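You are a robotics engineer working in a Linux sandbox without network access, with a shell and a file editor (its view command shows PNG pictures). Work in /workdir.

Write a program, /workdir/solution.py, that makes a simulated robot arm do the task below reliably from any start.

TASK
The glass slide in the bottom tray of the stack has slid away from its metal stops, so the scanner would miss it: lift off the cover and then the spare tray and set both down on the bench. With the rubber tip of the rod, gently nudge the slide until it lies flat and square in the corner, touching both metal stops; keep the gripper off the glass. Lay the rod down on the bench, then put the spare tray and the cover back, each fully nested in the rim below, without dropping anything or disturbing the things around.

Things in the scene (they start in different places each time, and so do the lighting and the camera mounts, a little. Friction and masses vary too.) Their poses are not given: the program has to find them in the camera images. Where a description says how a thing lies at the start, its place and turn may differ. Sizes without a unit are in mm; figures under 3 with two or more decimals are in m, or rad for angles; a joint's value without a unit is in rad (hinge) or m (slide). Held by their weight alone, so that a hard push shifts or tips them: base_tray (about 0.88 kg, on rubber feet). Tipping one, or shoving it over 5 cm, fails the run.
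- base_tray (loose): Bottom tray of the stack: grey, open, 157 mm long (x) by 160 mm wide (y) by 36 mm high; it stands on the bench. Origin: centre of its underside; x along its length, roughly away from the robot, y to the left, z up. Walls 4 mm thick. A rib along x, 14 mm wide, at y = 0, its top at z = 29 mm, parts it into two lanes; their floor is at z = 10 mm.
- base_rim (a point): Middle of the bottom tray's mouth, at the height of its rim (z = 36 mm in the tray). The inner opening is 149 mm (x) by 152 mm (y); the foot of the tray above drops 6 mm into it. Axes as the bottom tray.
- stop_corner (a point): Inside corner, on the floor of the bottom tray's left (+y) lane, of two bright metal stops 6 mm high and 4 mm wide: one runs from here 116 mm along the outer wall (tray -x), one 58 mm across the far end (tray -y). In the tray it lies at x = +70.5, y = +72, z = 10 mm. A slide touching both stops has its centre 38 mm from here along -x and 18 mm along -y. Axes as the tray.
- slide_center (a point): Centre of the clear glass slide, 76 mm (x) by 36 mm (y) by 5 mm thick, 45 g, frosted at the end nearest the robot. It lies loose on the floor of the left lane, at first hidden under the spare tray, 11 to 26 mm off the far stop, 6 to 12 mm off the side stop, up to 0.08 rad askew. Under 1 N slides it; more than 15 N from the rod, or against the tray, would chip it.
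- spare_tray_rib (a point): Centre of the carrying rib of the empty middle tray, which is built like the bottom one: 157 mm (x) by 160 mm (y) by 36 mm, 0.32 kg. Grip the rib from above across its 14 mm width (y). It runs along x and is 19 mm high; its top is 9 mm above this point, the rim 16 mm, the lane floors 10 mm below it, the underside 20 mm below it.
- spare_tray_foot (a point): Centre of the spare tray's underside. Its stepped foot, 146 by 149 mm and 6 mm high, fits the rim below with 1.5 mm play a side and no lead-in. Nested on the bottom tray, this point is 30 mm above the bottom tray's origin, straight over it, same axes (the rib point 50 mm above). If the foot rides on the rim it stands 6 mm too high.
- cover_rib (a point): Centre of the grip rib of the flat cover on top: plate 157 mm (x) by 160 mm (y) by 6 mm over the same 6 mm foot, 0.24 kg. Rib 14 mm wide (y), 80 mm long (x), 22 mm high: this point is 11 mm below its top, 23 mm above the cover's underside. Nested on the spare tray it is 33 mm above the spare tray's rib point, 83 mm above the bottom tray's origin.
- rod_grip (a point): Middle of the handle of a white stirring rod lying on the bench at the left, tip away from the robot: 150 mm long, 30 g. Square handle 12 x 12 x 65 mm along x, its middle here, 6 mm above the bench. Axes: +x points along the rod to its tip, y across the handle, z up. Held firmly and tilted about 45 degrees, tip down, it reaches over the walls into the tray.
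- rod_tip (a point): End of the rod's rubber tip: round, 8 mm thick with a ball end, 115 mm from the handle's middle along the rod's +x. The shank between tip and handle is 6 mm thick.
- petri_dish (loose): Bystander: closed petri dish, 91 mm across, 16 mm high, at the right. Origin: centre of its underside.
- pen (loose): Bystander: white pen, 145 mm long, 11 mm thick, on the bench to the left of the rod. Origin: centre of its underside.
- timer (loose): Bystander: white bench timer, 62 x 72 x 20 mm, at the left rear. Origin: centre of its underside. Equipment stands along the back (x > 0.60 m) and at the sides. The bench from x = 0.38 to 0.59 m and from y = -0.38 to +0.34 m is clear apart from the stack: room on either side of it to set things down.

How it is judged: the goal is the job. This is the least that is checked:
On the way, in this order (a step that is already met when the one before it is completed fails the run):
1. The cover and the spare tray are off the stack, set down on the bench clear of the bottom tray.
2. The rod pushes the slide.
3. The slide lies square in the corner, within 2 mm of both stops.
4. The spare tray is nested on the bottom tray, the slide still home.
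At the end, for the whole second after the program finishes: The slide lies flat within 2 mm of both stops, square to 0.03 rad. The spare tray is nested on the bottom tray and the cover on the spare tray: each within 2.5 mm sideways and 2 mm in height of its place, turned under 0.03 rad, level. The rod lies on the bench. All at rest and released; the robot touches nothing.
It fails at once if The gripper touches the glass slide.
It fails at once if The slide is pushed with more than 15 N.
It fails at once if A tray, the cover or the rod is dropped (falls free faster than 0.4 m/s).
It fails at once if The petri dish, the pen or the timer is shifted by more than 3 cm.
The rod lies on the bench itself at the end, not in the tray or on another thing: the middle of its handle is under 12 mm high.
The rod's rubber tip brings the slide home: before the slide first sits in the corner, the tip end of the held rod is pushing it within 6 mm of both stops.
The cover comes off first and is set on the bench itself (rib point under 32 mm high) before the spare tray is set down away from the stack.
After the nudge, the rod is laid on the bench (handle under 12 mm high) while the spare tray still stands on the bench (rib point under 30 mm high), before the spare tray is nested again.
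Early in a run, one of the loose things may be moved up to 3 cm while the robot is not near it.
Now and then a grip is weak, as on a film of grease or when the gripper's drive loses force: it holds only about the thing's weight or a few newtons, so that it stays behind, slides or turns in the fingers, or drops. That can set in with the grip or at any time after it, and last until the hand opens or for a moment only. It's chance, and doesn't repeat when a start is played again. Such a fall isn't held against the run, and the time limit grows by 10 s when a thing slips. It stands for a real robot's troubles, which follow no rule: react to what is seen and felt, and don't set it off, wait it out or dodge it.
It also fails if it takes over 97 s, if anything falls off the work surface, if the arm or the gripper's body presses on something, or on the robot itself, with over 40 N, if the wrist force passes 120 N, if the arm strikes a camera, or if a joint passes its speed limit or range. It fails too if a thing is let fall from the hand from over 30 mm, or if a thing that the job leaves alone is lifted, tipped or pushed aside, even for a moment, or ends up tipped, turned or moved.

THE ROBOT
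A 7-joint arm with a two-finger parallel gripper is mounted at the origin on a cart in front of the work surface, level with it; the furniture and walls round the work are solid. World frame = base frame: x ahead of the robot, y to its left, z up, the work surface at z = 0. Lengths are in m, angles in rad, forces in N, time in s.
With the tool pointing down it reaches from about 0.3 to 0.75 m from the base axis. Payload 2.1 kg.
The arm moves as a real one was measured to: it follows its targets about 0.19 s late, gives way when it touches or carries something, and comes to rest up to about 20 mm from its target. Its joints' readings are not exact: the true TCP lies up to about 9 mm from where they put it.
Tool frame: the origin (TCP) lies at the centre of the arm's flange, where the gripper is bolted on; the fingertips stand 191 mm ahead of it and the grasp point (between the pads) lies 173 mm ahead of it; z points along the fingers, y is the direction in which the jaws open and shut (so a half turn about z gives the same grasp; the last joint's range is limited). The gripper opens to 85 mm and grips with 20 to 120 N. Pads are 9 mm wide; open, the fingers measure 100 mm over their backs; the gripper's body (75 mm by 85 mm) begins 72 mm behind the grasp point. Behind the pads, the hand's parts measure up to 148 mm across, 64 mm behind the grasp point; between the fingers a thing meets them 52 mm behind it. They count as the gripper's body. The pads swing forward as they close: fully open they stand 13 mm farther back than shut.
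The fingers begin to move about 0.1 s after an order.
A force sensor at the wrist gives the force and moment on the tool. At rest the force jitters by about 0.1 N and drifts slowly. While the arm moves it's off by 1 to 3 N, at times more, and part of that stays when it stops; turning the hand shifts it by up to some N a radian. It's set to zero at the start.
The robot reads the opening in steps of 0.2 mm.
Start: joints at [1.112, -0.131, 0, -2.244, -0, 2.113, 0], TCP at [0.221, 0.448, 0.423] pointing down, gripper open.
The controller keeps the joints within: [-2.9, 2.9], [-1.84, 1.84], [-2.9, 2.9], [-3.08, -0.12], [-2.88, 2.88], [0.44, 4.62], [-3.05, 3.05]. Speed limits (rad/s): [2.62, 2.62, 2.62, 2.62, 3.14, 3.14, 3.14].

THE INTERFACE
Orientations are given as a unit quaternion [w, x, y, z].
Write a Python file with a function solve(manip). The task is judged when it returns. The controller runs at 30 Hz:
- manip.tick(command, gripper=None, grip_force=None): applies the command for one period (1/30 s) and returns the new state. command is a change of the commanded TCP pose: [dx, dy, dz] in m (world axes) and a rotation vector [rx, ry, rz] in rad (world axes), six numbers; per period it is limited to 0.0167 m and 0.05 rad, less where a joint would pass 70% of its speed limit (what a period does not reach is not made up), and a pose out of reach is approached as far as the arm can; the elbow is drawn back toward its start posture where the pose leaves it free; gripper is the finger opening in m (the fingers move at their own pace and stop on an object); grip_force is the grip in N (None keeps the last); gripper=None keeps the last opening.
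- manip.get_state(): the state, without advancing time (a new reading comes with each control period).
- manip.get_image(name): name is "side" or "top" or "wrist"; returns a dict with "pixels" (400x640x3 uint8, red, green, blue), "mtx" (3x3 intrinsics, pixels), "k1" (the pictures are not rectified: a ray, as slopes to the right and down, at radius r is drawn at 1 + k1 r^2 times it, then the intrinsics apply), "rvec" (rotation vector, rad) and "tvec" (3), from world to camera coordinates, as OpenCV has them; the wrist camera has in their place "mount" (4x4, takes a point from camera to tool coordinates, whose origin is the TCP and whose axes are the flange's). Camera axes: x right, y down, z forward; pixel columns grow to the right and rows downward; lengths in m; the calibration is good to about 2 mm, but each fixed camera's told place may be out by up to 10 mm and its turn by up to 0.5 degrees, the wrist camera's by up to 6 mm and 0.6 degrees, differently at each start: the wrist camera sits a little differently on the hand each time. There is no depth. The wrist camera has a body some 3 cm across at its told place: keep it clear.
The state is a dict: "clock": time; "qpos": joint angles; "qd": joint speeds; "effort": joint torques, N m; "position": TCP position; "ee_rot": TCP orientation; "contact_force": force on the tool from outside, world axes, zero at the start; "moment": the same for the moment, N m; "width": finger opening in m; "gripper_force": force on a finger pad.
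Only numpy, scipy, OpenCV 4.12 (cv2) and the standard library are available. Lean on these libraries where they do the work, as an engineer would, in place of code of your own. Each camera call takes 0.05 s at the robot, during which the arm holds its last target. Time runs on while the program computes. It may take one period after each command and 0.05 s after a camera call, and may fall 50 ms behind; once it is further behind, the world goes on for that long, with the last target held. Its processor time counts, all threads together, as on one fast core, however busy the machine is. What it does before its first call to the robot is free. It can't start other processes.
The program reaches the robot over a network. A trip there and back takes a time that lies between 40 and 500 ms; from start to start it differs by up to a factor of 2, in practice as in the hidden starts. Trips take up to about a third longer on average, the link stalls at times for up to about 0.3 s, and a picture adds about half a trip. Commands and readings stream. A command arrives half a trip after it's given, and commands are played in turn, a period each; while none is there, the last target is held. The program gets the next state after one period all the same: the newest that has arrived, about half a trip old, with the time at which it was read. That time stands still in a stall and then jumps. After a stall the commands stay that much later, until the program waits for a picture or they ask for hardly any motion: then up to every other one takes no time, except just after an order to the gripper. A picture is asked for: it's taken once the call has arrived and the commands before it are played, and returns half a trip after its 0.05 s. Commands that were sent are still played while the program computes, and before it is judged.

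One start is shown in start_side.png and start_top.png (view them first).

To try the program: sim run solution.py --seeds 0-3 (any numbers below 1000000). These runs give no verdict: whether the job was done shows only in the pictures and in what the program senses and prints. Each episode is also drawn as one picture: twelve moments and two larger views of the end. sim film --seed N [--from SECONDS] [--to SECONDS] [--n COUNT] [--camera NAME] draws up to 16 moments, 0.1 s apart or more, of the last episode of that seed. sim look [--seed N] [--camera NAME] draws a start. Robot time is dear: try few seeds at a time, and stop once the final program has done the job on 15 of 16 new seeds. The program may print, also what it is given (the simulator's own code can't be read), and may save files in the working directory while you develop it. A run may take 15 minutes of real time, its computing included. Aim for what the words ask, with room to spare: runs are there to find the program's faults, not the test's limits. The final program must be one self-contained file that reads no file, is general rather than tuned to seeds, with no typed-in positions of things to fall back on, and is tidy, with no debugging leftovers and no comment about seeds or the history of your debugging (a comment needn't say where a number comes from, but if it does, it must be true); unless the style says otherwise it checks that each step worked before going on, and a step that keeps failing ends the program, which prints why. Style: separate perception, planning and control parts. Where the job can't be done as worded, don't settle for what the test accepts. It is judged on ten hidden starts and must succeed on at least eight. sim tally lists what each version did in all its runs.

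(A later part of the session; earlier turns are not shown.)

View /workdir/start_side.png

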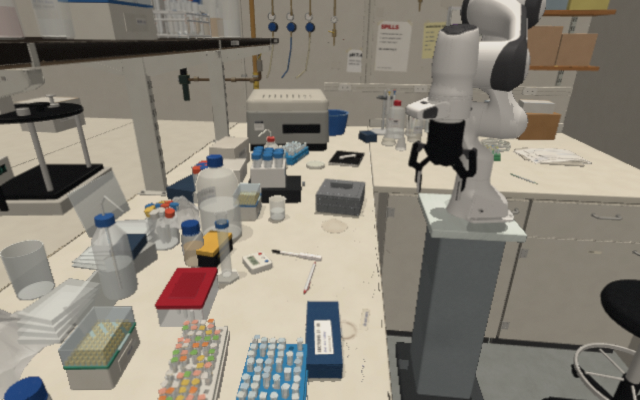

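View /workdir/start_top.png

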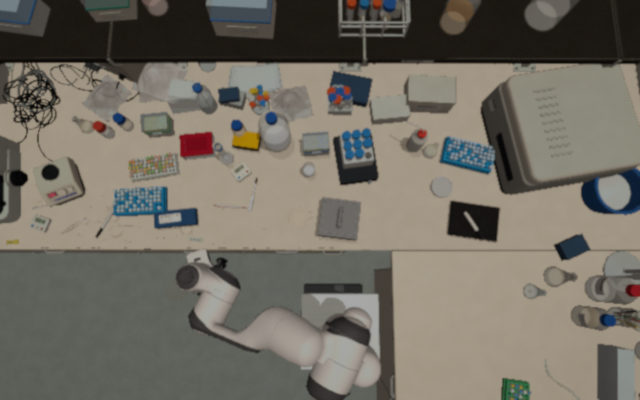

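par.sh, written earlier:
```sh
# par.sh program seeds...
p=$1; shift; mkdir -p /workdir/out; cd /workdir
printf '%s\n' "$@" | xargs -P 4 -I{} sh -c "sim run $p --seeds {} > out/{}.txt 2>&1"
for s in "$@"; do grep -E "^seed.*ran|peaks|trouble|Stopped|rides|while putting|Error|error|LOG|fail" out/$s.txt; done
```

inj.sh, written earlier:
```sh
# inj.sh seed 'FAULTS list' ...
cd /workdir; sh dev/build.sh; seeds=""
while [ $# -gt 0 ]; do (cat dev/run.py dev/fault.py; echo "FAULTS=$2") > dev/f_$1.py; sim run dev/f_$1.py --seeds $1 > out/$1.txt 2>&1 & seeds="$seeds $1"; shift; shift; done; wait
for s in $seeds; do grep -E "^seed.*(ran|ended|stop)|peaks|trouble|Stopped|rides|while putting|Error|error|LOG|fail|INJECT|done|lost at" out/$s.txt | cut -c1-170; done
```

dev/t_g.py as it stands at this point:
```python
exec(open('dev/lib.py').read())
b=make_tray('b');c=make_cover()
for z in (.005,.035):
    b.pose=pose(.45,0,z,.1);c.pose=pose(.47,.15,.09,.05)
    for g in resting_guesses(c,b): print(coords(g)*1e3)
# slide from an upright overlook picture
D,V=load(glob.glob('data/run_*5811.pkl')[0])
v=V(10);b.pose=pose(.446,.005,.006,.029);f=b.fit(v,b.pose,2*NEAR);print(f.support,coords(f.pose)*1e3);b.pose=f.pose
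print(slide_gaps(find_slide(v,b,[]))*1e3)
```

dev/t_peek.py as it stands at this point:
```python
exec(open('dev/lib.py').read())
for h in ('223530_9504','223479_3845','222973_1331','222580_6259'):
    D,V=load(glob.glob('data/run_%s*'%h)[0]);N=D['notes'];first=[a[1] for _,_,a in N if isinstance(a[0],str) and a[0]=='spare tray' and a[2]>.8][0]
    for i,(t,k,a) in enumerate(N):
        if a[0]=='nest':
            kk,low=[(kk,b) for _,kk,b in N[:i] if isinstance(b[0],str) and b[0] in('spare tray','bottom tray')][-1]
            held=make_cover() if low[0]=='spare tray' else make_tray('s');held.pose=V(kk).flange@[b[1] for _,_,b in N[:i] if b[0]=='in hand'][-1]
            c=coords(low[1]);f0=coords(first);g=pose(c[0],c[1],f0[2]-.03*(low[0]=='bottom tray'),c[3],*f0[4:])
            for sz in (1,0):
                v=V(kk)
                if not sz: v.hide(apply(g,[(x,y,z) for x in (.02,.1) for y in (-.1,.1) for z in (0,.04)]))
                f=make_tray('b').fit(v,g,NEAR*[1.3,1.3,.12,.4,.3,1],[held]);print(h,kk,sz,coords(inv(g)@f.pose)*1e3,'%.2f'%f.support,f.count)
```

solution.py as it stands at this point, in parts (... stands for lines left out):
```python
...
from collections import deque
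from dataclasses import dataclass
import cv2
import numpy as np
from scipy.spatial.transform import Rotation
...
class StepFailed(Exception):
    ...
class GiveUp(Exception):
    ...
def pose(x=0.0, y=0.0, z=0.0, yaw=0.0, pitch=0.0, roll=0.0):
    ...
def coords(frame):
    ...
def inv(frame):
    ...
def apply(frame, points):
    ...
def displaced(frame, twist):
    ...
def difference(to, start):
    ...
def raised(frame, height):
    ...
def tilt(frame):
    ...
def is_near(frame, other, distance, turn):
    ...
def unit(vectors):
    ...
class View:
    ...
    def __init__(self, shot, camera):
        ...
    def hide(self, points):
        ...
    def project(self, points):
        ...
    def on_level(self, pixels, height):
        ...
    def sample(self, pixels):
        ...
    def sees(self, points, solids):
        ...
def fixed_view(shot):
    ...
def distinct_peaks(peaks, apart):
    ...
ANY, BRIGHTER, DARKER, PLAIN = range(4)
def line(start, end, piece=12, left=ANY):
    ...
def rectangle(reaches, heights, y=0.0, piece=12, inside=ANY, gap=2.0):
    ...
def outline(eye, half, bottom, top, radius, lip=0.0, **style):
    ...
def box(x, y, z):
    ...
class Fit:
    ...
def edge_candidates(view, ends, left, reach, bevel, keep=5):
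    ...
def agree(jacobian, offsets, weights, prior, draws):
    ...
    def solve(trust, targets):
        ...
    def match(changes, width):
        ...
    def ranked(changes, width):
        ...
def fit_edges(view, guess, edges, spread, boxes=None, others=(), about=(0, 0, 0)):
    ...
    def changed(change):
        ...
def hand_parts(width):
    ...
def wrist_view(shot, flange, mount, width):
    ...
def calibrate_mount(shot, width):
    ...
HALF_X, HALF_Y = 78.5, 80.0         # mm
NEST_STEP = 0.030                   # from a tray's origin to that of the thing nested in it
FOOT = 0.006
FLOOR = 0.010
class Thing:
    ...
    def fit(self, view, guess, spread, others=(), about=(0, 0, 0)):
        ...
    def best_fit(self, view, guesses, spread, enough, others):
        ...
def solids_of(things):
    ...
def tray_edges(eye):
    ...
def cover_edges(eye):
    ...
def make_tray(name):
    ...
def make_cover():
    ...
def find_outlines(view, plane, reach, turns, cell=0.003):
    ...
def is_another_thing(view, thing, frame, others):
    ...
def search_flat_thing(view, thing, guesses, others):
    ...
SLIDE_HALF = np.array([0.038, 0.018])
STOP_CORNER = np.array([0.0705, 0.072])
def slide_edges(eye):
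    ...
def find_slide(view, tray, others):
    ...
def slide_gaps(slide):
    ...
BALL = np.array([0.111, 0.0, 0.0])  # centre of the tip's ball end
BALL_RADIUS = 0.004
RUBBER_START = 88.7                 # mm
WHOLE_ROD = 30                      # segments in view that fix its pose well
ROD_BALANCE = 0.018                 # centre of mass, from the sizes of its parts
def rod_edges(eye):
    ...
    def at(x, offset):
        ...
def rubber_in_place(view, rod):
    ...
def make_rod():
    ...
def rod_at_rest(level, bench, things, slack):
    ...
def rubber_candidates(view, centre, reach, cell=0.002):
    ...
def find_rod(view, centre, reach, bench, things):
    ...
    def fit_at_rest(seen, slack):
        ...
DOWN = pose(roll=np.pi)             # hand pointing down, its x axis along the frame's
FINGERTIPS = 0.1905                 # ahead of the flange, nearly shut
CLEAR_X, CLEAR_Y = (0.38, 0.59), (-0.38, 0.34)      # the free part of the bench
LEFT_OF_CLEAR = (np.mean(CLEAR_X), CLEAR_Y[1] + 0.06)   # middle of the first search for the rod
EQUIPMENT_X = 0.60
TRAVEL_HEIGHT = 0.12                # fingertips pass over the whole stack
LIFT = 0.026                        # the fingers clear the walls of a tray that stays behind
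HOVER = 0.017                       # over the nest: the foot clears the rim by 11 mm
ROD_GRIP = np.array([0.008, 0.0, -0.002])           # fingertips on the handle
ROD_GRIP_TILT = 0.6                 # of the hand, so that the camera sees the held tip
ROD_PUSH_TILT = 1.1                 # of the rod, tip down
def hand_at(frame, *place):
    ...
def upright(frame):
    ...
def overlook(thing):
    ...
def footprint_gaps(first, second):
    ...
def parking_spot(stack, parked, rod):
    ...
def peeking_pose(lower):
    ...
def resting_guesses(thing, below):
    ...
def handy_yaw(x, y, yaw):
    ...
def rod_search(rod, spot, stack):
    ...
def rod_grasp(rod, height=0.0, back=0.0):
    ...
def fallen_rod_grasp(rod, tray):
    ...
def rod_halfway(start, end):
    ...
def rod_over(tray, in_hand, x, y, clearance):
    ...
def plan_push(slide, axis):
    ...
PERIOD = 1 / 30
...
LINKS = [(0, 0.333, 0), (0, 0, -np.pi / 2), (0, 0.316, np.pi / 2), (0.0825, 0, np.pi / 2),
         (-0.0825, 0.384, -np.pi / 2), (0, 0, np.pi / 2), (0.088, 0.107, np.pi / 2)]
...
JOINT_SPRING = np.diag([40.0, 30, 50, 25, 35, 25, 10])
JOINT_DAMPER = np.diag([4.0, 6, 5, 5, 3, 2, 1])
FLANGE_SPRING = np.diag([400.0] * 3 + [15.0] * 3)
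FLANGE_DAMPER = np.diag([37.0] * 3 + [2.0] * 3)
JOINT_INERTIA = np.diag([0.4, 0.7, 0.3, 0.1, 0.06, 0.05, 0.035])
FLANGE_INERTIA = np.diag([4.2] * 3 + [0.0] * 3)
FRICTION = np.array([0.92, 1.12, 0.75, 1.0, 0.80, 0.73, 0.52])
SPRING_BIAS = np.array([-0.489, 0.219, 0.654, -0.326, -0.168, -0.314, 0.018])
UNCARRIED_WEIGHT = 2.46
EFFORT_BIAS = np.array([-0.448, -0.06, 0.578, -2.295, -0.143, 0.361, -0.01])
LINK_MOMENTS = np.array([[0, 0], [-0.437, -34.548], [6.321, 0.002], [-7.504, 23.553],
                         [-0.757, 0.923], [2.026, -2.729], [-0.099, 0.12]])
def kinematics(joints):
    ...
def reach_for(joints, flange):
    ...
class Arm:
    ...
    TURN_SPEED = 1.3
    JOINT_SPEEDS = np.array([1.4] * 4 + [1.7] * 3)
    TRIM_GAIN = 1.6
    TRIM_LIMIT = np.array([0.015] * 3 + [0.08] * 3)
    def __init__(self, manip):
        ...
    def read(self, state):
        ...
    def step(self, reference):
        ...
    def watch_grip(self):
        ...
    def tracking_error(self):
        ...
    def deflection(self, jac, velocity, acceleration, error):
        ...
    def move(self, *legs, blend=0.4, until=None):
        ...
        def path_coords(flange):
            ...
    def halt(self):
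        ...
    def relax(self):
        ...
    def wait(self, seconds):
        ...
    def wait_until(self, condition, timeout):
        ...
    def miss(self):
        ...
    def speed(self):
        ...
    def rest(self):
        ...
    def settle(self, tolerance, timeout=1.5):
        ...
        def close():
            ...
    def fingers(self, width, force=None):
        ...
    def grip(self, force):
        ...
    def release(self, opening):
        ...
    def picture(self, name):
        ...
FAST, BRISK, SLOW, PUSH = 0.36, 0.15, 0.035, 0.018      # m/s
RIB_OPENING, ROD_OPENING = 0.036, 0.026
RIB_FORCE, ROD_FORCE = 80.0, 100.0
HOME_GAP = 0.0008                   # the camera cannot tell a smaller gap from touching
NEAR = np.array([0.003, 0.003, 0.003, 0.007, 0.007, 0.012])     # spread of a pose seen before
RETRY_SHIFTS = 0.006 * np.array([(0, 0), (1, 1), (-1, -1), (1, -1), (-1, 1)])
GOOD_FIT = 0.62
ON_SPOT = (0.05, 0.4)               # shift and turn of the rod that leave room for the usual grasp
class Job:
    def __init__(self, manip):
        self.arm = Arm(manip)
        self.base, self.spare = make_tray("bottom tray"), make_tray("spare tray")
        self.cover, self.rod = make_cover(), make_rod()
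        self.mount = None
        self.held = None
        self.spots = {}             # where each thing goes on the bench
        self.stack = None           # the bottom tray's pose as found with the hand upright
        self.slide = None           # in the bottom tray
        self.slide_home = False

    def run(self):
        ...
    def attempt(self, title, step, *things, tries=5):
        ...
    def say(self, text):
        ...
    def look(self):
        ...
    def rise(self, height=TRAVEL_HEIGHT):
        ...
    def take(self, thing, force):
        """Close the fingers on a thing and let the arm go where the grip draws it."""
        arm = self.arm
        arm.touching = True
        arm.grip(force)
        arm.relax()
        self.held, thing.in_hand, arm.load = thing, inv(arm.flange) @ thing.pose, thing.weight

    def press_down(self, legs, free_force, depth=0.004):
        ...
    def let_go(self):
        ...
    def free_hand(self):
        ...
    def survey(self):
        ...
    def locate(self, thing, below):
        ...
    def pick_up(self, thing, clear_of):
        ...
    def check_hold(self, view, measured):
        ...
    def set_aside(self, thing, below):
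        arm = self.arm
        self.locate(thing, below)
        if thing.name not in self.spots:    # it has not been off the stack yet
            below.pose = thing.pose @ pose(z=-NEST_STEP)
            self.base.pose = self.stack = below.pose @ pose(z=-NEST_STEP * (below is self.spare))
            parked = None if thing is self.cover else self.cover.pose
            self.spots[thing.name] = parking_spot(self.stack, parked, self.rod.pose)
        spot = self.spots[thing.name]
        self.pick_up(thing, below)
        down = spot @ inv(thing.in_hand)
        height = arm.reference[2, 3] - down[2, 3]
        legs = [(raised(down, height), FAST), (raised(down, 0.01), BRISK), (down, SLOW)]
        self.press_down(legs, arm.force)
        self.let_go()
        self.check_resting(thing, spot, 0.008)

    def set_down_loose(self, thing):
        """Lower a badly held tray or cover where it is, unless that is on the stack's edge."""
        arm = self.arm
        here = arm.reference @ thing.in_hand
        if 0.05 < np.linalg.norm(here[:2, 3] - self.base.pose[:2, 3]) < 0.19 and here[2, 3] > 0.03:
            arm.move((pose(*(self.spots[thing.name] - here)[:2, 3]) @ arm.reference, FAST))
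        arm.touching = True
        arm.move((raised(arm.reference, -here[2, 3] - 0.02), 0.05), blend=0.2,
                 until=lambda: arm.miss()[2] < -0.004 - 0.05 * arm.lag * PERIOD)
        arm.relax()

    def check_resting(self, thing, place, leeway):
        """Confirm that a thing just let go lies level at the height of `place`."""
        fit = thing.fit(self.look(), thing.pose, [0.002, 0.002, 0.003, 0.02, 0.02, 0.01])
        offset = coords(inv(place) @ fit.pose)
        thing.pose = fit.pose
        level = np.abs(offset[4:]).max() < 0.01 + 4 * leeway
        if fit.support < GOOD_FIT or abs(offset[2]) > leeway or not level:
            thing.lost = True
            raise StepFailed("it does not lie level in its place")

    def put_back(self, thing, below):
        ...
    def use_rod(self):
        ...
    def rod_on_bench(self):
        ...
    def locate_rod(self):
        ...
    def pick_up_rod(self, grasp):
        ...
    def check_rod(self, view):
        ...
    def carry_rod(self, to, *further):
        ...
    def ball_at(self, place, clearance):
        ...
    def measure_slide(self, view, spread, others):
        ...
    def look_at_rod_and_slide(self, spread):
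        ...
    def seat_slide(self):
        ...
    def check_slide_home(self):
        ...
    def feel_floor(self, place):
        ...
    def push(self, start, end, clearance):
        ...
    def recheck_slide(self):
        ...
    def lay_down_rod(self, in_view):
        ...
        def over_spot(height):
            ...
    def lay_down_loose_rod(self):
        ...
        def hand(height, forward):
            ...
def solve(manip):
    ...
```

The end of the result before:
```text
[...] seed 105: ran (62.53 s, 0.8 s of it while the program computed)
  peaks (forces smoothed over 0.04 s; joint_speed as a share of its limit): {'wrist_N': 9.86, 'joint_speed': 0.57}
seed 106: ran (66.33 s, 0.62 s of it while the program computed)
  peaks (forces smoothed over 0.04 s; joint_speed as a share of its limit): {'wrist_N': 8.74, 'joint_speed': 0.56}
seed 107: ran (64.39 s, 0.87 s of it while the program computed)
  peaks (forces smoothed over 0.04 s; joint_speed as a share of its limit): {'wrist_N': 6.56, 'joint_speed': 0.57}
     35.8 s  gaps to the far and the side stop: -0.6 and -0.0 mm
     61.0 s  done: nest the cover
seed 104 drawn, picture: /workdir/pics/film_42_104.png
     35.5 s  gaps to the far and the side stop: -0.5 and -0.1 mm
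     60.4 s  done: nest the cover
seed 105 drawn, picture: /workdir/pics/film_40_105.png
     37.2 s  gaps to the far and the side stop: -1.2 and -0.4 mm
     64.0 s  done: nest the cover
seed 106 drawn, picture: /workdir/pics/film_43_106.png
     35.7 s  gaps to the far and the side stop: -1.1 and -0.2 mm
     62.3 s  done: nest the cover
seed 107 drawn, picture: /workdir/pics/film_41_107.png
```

```bash
cd /workdir && sh dev/par.sh solution.py 108 109 110 111 112 113 114 115; for s in 108 109 110 111 112 113 114 115; do grep -E "gaps|done: nest the cover|drawn" out/$s.txt; done; sim tally | tail -3
```

```text
seed 108: ran (72.36 s, 1.01 s of it while the program computed)
  peaks (forces smoothed over 0.04 s; joint_speed as a share of its limit): {'wrist_N': 17.35, 'joint_speed': 0.58}
      7.4 s  trouble while trying to set the cover aside: the grip is weak
     27.5 s  trouble while trying to nudge the slide home and lay the rod down: the grip is weak
seed 109: ran (67.62 s, 0.74 s of it while the program computed)
  peaks (forces smoothed over 0.04 s; joint_speed as a share of its limit): {'wrist_N': 11.21, 'joint_speed': 0.57}
seed 110: ran (68.6 s, 0.67 s of it while the program computed)
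  peaks (forces smoothed over 0.04 s; joint_speed as a share of its limit): {'wrist_N': 8.1, 'joint_speed': 0.56}
     12.1 s  trouble while trying to set the spare tray aside: the grip is weak
seed 111: ran (61.45 s, 0.78 s of it while the program computed)
  peaks (forces smoothed over 0.04 s; joint_speed as a share of its limit): {'wrist_N': 9.68, 'joint_speed': 0.58}
seed 112: ran (70.88 s, 1.01 s of it while the program computed)
  peaks (forces smoothed over 0.04 s; joint_speed as a share of its limit): {'wrist_N': 9.48, 'joint_speed': 0.6}
     21.1 s  trouble while trying to nudge the slide home and lay the rod down: the grip is weak
     60.0 s  trouble while trying to nest the cover: the grip is weak
seed 113: ran (66.51 s, 0.7 s of it while the program computed)
  peaks (forces smoothed over 0.04 s; joint_speed as a share of its limit): {'wrist_N': 8.93, 'joint_speed': 0.57}
seed 114: ran (66.74 s, 0.72 s of it while the program computed)
  peaks (forces smoothed over 0.04 s; joint_speed as a share of its limit): {'wrist_N': 11.49, 'joint_speed': 0.57}
     51.1 s  the spare tray rides on the rim; lifting it to try again
seed 115: ran (68.09 s, 0.99 s of it while the program computed)
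  peaks (forces smoothed over 0.04 s; joint_speed as a share of its limit): {'wrist_N': 8.06, 'joint_speed': 0.6}
     21.5 s  trouble while trying to nudge the slide home and lay the rod down: the grip is weak
     46.6 s  gaps to the far and the side stop: -0.4 and -0.1 mm
     70.3 s  done: nest the cover
seed 108 drawn, picture: /workdir/pics/film_46_108.png
     37.4 s  gaps to the far and the side stop: -0.2 and 0.2 mm
     65.4 s  done: nest the cover
seed 109 drawn, picture: /workdir/pics/film_45_109.png
     40.9 s  gaps to the far and the side stop: -1.3 and 0.0 mm
     66.4 s  done: nest the cover
seed 110 drawn, picture: /workdir/pics/film_44_110.png
     34.6 s  gaps to the far and the side stop: 0.2 and 0.3 mm
     59.3 s  done: nest the cover
seed 111 drawn, picture: /workdir/pics/film_47_111.png
     41.6 s  gaps to the far and the side stop: -0.3 and -0.2 mm
     68.8 s  done: nest the cover
seed 112 drawn, picture: /workdir/pics/film_48_112.png
     37.0 s  gaps to the far and the side stop: -0.1 and 0.1 mm
     64.3 s  done: nest the cover
seed 113 drawn, picture: /workdir/pics/film_49_113.png
     37.0 s  gaps to the far and the side stop: -0.6 and 0.5 mm
     64.4 s  done: nest the cover
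seed 114 drawn, picture: /workdir/pics/film_50_114.png
     41.6 s  gaps to the far and the side stop: -0.6 and 0.0 mm
     66.0 s  done: nest the cover
seed 115 drawn, picture: /workdir/pics/film_51_115.png
version 25, dev/f_12.py: 1 runs, on seeds 12; peak wrist force 9 N, highest fall 39 mm, largest shift of a thing to be left alone 0 mm
version 26, dev/run.py: 4 runs, on seeds 26,31-33; peak wrist force 9 N, highest fall 26 mm, largest shift of a thing to be left alone 0 mm
version 27, solution.py as it stands: 16 runs, on seeds 100-115; peak wrist force 17 N, highest fall 0 mm, largest shift of a thing to be left alone 0 mm
```

```bash
cd /workdir && grep -B3 -A4 "trouble" out/32.txt out/33.txt | cut -c1-150; python3 - <<'E'
import pickle,glob,numpy as np,sys
exec(open('dev/lib.py').read())
for h,a,b in (('224765_5667',13.2,15.3),('224765_5667',26.9,29.6),('224724_6510',44.5,46.4)):
    D=pickle.load(open(glob.glob('data/run_%s*'%h)[0],'rb'));print(h)
    for t in D['ticks'][::2]:
        s=t['s']
        if a<s['clock']<b: print('%.2f'%s['clock'],'w %.1f'%(s['width']*1e3),'gf %.1f'%s['gripper_force'],np.array(s['contact_force']),'z %.1f ref %.1f'%tuple((m@pose(z=FINGERTIPS))[2,3]*1e3 for m in (kinematics(s['qpos'])[0],t['ref'])),t['k'] or '')
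E
```

```text
out/32.txt-    11.9 #5 spare tray [ 452.9 -148.3   36.6 -153.6   -9.    -9.2] 0.946 260
out/32.txt-    13.3 #5 settle [ 0.76 -0.1   1.2   0.72  0.79  1.15] [ 0.76 -0.1   1.2   0.72  0.79  1.15] 0.0 trim [ 0.1  -0.34 -0.52  0.22  1.36 -0.7
out/32.txt-    13.8 #5 grip 9.362 81.865 [-0.75 -1.69 -0.29 -1.07 -0.01 -4.75]
out/32.txt:     13.9 s  trouble while trying to set the spare tray aside: the grip is weak
out/32.txt-    14.4 #5 lost at [ 455.7 -149.1   41.2 -152.7  -15.9   -8.5]
out/32.txt-    15.8 #6 spare tray [ 451.8 -151.7   35.9 -156.8  -10.6  -13.5] 0.944 260
out/32.txt-    17.3 #6 settle [ 0.68 -0.17  0.98  0.78  2.2   1.56] [ 0.68 -0.17  0.98  0.78  2.2   1.56] 0.0 trim [ 0.05 -0.2  -0.28  0.31  0.47 -0.8
out/32.txt-    17.8 #6 grip 9.362 81.683 [-0.78 -2.25 -0.73 -0.35  0.33 -4.11]
--
out/32.txt-    25.0 #9 rod [503.7 410.1  13.4 283.4 -11.5   1.4] 0.857 48
out/32.txt-    26.8 #9 settle [ 1.38  0.81  0.52  1.05 -5.07  1.76] [ 0.21  1.17  0.06  1.62 -0.42  2.36] 0.558 trim [ 0.59  0.73  0.16  4.16 -5.57 -1
out/32.txt-    27.4 #9 grip 4.983 100.594 [ 0.17 -1.03 -0.86 -0.77  0.71 -0.01]
out/32.txt:     27.5 s  trouble while trying to nudge the slide home and lay the rod down: the grip is weak
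out/32.txt-    29.0 #9 lost at [504.1 409.9  16.1 282.6  -0.9   0.1]
out/32.txt-    31.5 #10 rod [510.9 408.6   9.7 278.    5.3   0.3] 0.855 48
out/32.txt-    33.4 #11 rod [504.2 413.3  12.6 270.6   0.5   1.4] 0.878 48
out/32.txt-    34.7 #11 settle [ 0.63 -0.57 -0.1  -0.37  1.54 -1.14] [ 0.63 -0.57 -0.1  -0.37  1.54 -1.14] 0.0 trim [ 0.59  0.24 -0.13  6.66 -4.37 -1.
--
out/33.txt-    42.7 #16 spare tray [ 461.1 -191.8    6.4  -75.9   -6.1  -14.9] 0.934 257
out/33.txt-    44.1 #16 settle [-0.98  0.45  0.14  3.42  5.17 -0.27] [-0.98  0.45  0.14  3.42  5.17 -0.27] 0.0 trim [ 0.5  -0.3  -0.07 -1.41 -1.97  0.
out/33.txt-    44.6 #16 grip 9.513 81.623 [-0.08 -0.14  0.3  -1.1   1.12 -0.68]
out/33.txt:     45.1 s  trouble while trying to nest the spare tray: the grip is weak
out/33.txt-    45.5 #16 lost at [ 464.3 -192.7   62.7  -74.2  -12.6  -16.4]
out/33.txt-    47.2 #17 spare tray [ 455.8 -192.8    6.7 -152.2   -8.8  -18.7] 0.933 260
out/33.txt-    48.8 #17 settle [ 0.81  0.13  0.18  3.7   1.68 -0.56] [ 0.81  0.13  0.18  3.7   1.68 -0.56] 0.0 trim [-0.15 -0.02  0.03  0.74  0.1   0.
out/33.txt-    49.3 #17 grip 9.211 81.258 [-0.95 -1.02 -1.05 -1.59  1.26  0.89]
224765_5667
13.24 w 35.9 gf 0.0 [-1.4   1.67  0.07] z 49.4 ref 50.6 
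13.31 w 35.9 gf 0.0 [-1.39  1.54 -0.17] z 49.4 ref 50.6 
13.38 w 35.9 gf 0.0 [-1.49  1.47  0.31] z 49.3 ref 50.6 
13.43 w 35.9 gf 0.0 [-1.32  1.34  0.01] z 49.5 ref 50.6 
13.51 w 35.5 gf 0.0 [-1.27  1.75  0.03] z 49.8 ref 50.6 
13.57 w 26.3 gf 0.0 [-1.63  1.47 -0.09] z 50.1 ref 50.6 
13.64 w 16.3 gf 4.3 [-0.01  8.28  2.44] z 50.4 ref 50.6 
13.71 w 9.4 gf 81.7 [-1.02  1.78 -2.02] z 50.9 ref 50.6 
13.78 w 9.4 gf 81.9 [-1.28  2.29 -0.47] z 50.8 ref 50.6 
13.84 w 9.4 gf 82.0 [-1.54  2.37  0.59] z 50.8 ref 50.9 
13.91 w 9.4 gf 82.1 [-2.24  2.81  2.65] z 50.8 ref 51.5 
13.97 w 13.4 gf 11.0 [-1.3   2.34 -0.58] z 50.7 ref 53.0 
14.04 w 13.6 gf 5.9 [-1.68  1.   -0.85] z 50.7 ref 53.8 
14.11 w 13.6 gf 5.7 [-1.96  0.59 -1.15] z 51.8 ref 53.8 
14.18 w 13.6 gf 5.6 [-1.67  0.94 -0.56] z 54.1 ref 52.6 
14.23 w 13.4 gf 7.0 [-1.69  1.49 -0.03] z 55.9 ref 49.7 
14.31 w 13.4 gf 7.1 [-1.36  1.48  0.72] z 56.9 ref 46.4 
14.38 w 13.4 gf 7.2 [-1.54  1.9   1.31] z 56.3 ref 43.1 
14.44 w 13.4 gf 7.9 [-1.53  1.46  1.18] z 54.3 ref 55.5 {'gripper': 0.026, 'grip_force': None}
14.51 w 13.4 gf 8.8 [-1.22  2.22  1.14] z 51.4 ref 55.5 
14.57 w 13.4 gf 9.7 [-1.15  1.96  1.15] z 48.2 ref 55.5 
14.64 w 18.3 gf 0.0 [-1.82  1.67 -1.29] z 46.4 ref 55.5 
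14.71 w 25.7 gf 0.0 [-1.75  1.66 -0.89] z 47.3 ref 55.6 {'gripper': 0.055999999999999994, 'grip_force': None}
14.77 w 26.0 gf 0.0 [-1.58  1.56 -0.43] z 49.1 ref 56.8 
14.83 w 26.0 gf 0.0 [-1.49  1.51 -0.44] z 51.7 ref 61.5 
14.90 w 29.6 gf 0.0 [-1.95  1.13 -0.24] z 54.1 ref 71.1 
14.97 w 39.4 gf 0.0 [-1.62  0.91 -0.88] z 56.9 ref 85.1 
15.04 w 50.7 gf 0.0 [-2.23  0.8  -2.69] z 63.8 ref 101.8 
15.10 w 55.9 gf 0.0 [-2.45  1.16 -1.4 ] z 73.4 ref 120.0 
15.18 w 56.0 gf 0.0 [-1.49  2.26 -0.32] z 90.8 ref 139.5 
15.24 w 56.0 gf 0.0 [-2.97  2.29  0.94] z 109.3 ref 159.6 
224765_5667
26.94 w 26.0 gf 0.0 [0.82 2.1  0.89] z 11.5 ref 11.4 
27.02 w 26.0 gf 0.0 [0.65 2.5  0.88] z 11.7 ref 11.4 
27.08 w 25.5 gf 0.0 [0.94 2.23 0.67] z 11.8 ref 11.4 
27.14 w 17.5 gf 0.0 [0.65 2.42 0.97] z 11.9 ref 11.4 
27.21 w 8.3 gf 51.1 [0.25 1.88 2.47] z 12.0 ref 11.4 
27.28 w 5.0 gf 100.4 [0.72 2.58 0.65] z 12.4 ref 11.4 
27.35 w 5.0 gf 100.6 [0.35 2.48 1.99] z 12.3 ref 11.4 
27.42 w 5.0 gf 99.2 [0.63 2.26 3.1 ] z 12.6 ref 12.8 
27.48 w 10.4 gf 20.1 [0.08 2.34 2.51] z 12.6 ref 15.9 
27.54 w 11.3 gf 7.7 [0.93 2.67 1.48] z 12.5 ref 18.7 
27.54 w 11.3 gf 7.7 [0.93 2.67 1.48] z 12.5 ref 19.9 
27.54 w 11.3 gf 7.7 [0.93 2.67 1.48] z 12.5 ref 20.0 
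27.75 w 11.3 gf 7.6 [1.47 2.97 0.75] z 15.1 ref 20.1 
27.82 w 11.3 gf 7.9 [0.52 2.54 0.63] z 17.8 ref 20.4 
27.88 w 11.3 gf 8.8 [0.46 1.81 0.69] z 19.0 ref 20.6 
27.95 w 11.3 gf 8.8 [1.23 2.32 1.02] z 18.9 ref 20.8 
28.02 w 11.3 gf 8.7 [1.28 2.02 0.36] z 18.5 ref 20.8 
28.08 w 11.3 gf 8.7 [0.99 2.42 0.31] z 18.4 ref 20.6 
28.15 w 11.3 gf 8.8 [0.92 2.29 0.35] z 18.7 ref 19.7 
28.20 w 11.3 gf 8.7 [0.69 2.49 0.46] z 19.0 ref 17.9 
28.27 w 11.3 gf 8.7 [0.83 2.41 0.16] z 19.3 ref 16.0 
28.34 w 10.0 gf 24.3 [0.66 2.19 0.27] z 19.4 ref 14.8 
28.42 w 10.0 gf 24.4 [0.76 2.49 0.54] z 19.7 ref 14.3 
28.48 w 10.0 gf 24.4 [0.78 2.34 0.83] z 19.8 ref 14.3 
28.55 w 10.0 gf 24.3 [0.81 2.4  0.91] z 18.9 ref 14.3 
28.62 w 10.0 gf 24.3 [0.81 2.13 0.77] z 17.1 ref 14.3 
28.68 w 10.0 gf 24.3 [0.61 2.08 0.64] z 15.6 ref 14.3 
28.73 w 10.0 gf 24.3 [0.9  2.22 0.66] z 14.7 ref 14.3 
28.75 w 10.0 gf 24.3 [0.98 2.26 0.72] z 14.6 ref 14.3 
28.75 w 10.0 gf 24.3 [0.98 2.26 0.72] z 14.6 ref 14.3 
28.75 w 10.0 gf 24.3 [0.98 2.26 0.72] z 14.6 ref 14.3 
29.01 w 10.0 gf 24.3 [0.97 2.04 0.91] z 15.0 ref 14.3 
29.07 w 10.0 gf 24.3 [1.   2.07 0.98] z 15.0 ref 14.3 
29.15 w 10.0 gf 24.3 [0.73 2.01 1.1 ] z 15.0 ref 14.3 
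29.21 w 10.0 gf 24.3 [0.77 2.02 0.75] z 15.0 ref 14.3 
29.28 w 10.0 gf 24.3 [1.03 2.11 0.97] z 15.0 ref 14.3 
29.35 w 10.0 gf 24.3 [0.75 2.21 0.95] z 15.0 ref 14.3 
29.41 w 10.0 gf 24.3 [0.91 2.23 0.85] z 15.0 ref 14.3 
29.48 w 18.4 gf 0.0 [0.82 2.17 0.85] z 14.9 ref 14.3 
29.55 w 25.8 gf 0.0 [0.83 2.38 0.76] z 14.7 ref 14.4 {'gripper': 0.046, 'grip_force': None}
224724_6510
44.55 w 9.5 gf 81.2 [ 1.48 -0.06 -2.29] z 20.3 ref 20.4 
44.61 w 9.5 gf 81.4 [ 1.37  0.05 -2.25] z 20.1 ref 20.4 
44.68 w 9.5 gf 81.6 [0.72 0.06 0.34] z 20.1 ref 20.1 
44.74 w 9.5 gf 81.6 [0.72 0.03 0.33] z 20.1 ref 20.7 
44.81 w 9.5 gf 81.6 [0.55 0.03 0.07] z 20.0 ref 22.8 
44.88 w 9.5 gf 81.4 [ 1.45 -0.31 -1.9 ] z 20.1 ref 27.1 
44.94 w 9.5 gf 81.3 [ 1.39 -0.04 -3.14] z 20.3 ref 34.1 
45.01 w 9.5 gf 81.3 [ 1.52  0.35 -3.51] z 21.3 ref 43.1 
45.08 w 9.5 gf 80.6 [ 0.75 -0.16 -3.85] z 24.5 ref 53.1 
45.13 w 11.6 gf 43.8 [ 0.73  0.36 -3.91] z 28.4 ref 62.8 
45.21 w 8.8 gf 84.5 [ 1.19  1.06 -4.1 ] z 37.2 ref 69.5 
45.28 w 8.8 gf 84.5 [ 1.83 -0.06 -3.27] z 48.6 ref 72.4 
45.34 w 8.8 gf 84.6 [ 0.97  0.89 -3.4 ] z 58.1 ref 71.9 
45.41 w 8.8 gf 84.6 [ 2.13  0.14 -0.55] z 68.1 ref 69.8 
45.48 w 8.8 gf 84.6 [ 1.06 -0.09 -1.53] z 75.0 ref 66.6 
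45.54 w 8.8 gf 84.6 [ 1.87 -0.58 -1.33] z 76.4 ref 63.2 
45.62 w 8.8 gf 84.6 [ 1.03  0.01 -2.14] z 74.8 ref 76.4 
45.68 w 8.8 gf 84.6 [ 1.81  0.2  -2.52] z 71.3 ref 76.4 
45.73 w 8.8 gf 84.6 [ 1.75  0.43 -3.36] z 67.9 ref 76.4 
45.73 w 8.8 gf 84.6 [ 1.75  0.43 -3.36] z 67.9 ref 76.4 
45.73 w 8.8 gf 84.6 [ 1.75  0.43 -3.36] z 67.9 ref 76.4 
45.95 w 26.0 gf 0.0 [ 1.35  0.13 -0.77] z 66.5 ref 76.5 {'gripper': 0.055999999999999994, 'grip_force': None}
46.02 w 26.0 gf 0.0 [ 1.18  0.25 -0.4 ] z 70.6 ref 77.7 
46.08 w 26.0 gf 0.0 [1.52 0.45 0.53] z 73.5 ref 82.4 
46.15 w 26.0 gf 0.0 [1.19 0.52 0.36] z 75.9 ref 92.1 
46.20 w 26.0 gf 0.0 [ 0.94  0.37 -0.01] z 76.8 ref 106.9 
46.28 w 30.8 gf 0.0 [ 1.01  0.29 -0.51] z 77.3 ref 125.3 
46.35 w 40.6 gf 0.0 [ 0.23  0.43 -1.63] z 78.4 ref 145.8
```

```bash
cd /workdir && md5sum solution.py && python3 - <<'E'
exec(open('dev/ed.py').read())
edit('src/e_job.py',[
(('        spot = self.spots[thing.name]\n        self.pick_up(thing, below)','    def check_resting'),'''        spot = self.spots[thing.name]
        self.pick_up(thing, below)
        self.lower_onto(spot)
        self.let_go()
        self.check_resting(thing, spot, 0.008)

    def lower_onto(self, place):
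        """Carry the held tray or cover level to a place, and down until it stands there."""
        down = place @ inv(self.held.in_hand)
        height = max((self.arm.reference @ self.held.in_hand)[2, 3] - place[2, 3], 0.0)
        legs = [(raised(down, height), FAST), (raised(down, min(height, 0.01)), BRISK), (down, SLOW)]
        self.press_down(legs, self.arm.force)

    def set_down_loose(self, thing):
        """Put a badly held tray or cover down: where it was lifted, on the stack, or on its spot."""
        x, y, _, yaw = coords(self.arm.reference @ thing.in_hand)[:4]
        if np.linalg.norm(self.lifted_from[:2, 3] - [x, y]) < 0.02:
            place = self.lifted_from
        elif np.linalg.norm(self.base.pose[:2, 3] - [x, y]) < 0.05:
            place = pose(x, y, self.stack[2, 3] + NEST_STEP * (2 if thing is self.cover else 1), yaw)
        else:
            place = self.spots[thing.name]
        self.lower_onto(place)
        self.arm.relax()

'''),
('''        self.held = None
        self.spots''','''        self.held = None
        self.lifted_from = None     # the held thing's pose when it was gripped
        self.spots'''),
('''        self.held, thing.in_hand, arm.load = thing, inv(arm.flange) @ thing.pose, thing.weight
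''','''        self.held, self.lifted_from = thing, thing.pose
        thing.in_hand, arm.load = inv(arm.flange) @ thing.pose, thing.weight
'''),
])
E
grep -n "until=" src/*.py
sh dev/inj.sh 33 "[('set_aside','cover',lambda j:j.arm.history[-1][1][2]>.1,False,.0125,.1),('set_aside','spare tray',lambda j:off(j)>.02,False,.0125,.1),('put_back','spare tray',lambda j:j.arm.history[-1][1][2]>.1,False,.0125,.1),('put_back','cover',lambda j:off(j)<.12,False,.0125,.1)]" 34 "[('set_aside','cover',lambda j:off(j)>.08,False,.0135,30),('set_aside','spare tray',lambda j:j.arm.history[-1][1][2]>.1,False,.0135,30),('put_back','spare tray',lambda j:off(j)<.03,False,.0125,.1),('put_back','cover',lambda j:off(j)<.002 and j.arm.touching,False,.0125,.1)]"; sim tally | tail -3
```

```text
cc4da803f5e8bab2b621366bcc80a4c4  solution.py
src/d_control.py:163:    def move(self, *legs, blend=0.4, until=None):
src/e_job.py:421:                        until=lambda: arm.force[2] - free > 1.0):
src/e_job.py:441:                 until=lambda: np.linalg.norm(arm.force - free) > 4.0)
seed 33: ran (91.17 s, 0.94 s of it while the program computed)
  peaks (forces smoothed over 0.04 s; joint_speed as a share of its limit): {'wrist_N': 10.01, 'joint_speed': 0.57}
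      0.5 s  done: find the stack
    4.9 #2 INJECT set_aside cover 0.0
      5.1 s  trouble while trying to set the cover aside: the grip is weak
    6.4 #2 lost at [487.7   8.2  66.7 -76.8  -9.1   0.1]
     13.3 s  done: set the cover aside
     17.1 s  trouble while trying to set the spare tray aside: the grip is weak
    18.1 #6 lost at [487.2   5.2  36.1 -77.8 -11.7  -8.7]
    22.7 #8 INJECT set_aside spare tray 0.022
     22.9 s  trouble while trying to set the spare tray aside: the grip is weak
    24.6 #8 lost at [ 462.7 -192.3    5.6  -78.1   -5.4   -0.1]
     31.1 s  done: set the spare tray aside
     55.4 s  done: nudge the slide home and lay the rod down
    61.1 #20 INJECT put_back spare tray 0.203
     61.3 s  trouble while trying to nest the spare tray: the grip is weak
    62.6 #20 lost at [ 461.5 -196.     6.3  -81.1  -10.6  -16.8]
     71.3 s  done: nest the spare tray
     74.5 s  trouble while trying to nest the cover: the grip is weak
    75.3 #25 lost at [463.5 204.1   6.8 -82.8 -15.4  -0.4]
    80.1 #27 INJECT put_back cover 0.12
     80.3 s  trouble while trying to nest the cover: the grip is weak
    81.4 #27 lost at [502.6  44.5  72.  -76.1  -5.2   1.3]
     89.0 s  done: nest the cover
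    LOG /workdir/data/run_226105_6510.pkl
seed 34: ran (102.04 s, 1.28 s of it while the program computed)
  peaks (forces smoothed over 0.04 s; joint_speed as a share of its limit): {'wrist_N': 10.96, 'joint_speed': 0.58}
      0.6 s  done: find the stack
    6.6 #3 INJECT set_aside cover 0.09
      6.8 s  trouble while trying to set the cover aside: the grip is weak
    9.0 #3 lost at [459.4 251.7   5.3   0.3  -5.   -0.9]
     12.7 s  trouble while trying to set the cover aside: the grip is weak
    14.1 #4 lost at [460.4 248.2   4.4  -0.4 -17.6   1.3]
     21.2 s  done: set the cover aside
    25.5 #8 INJECT set_aside spare tray 0.0
     25.7 s  trouble while trying to set the spare tray aside: the grip is weak
    27.0 #8 lost at [ 506.1 -115.7   36.4  180.9   -9.8   -8.3]
     33.8 s  done: set the spare tray aside
     59.5 s  done: nudge the slide home and lay the rod down
    66.6 #21 INJECT put_back spare tray 0.024
     66.9 s  trouble while trying to nest the spare tray: the grip is weak
    68.1 #21 lost at [ 527.5 -112.9   42.3  182.7   -6.9   -1.1]
     71.9 s  trouble while trying to nest the spare tray: the grip is weak
    72.9 #22 lost at [ 529.7 -116.9   45.7  177.6  -12.4   -4.9]
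     82.0 s  done: nest the spare tray
    90.3 #29 INJECT put_back cover 0.001
     90.6 s  trouble while trying to nest the cover: the grip is weak
    91.6 #29 lost at [ 508.1 -115.    66.7  183.8   -2.8   -1.6]
     99.8 s  done: nest the cover
    LOG /workdir/data/run_226108_130.pkl
version 28, dev/f_33.py: 1 runs, on seeds 33; peak wrist force 10 N, highest fall 0 mm, largest shift of a thing to be left alone 0 mm
version 29, dev/f_34.py: 1 runs, on seeds 34; peak wrist force 11 N, highest fall 0 mm, largest shift of a thing to be left alone 0 mm
The program as it stands hasn't run.
```

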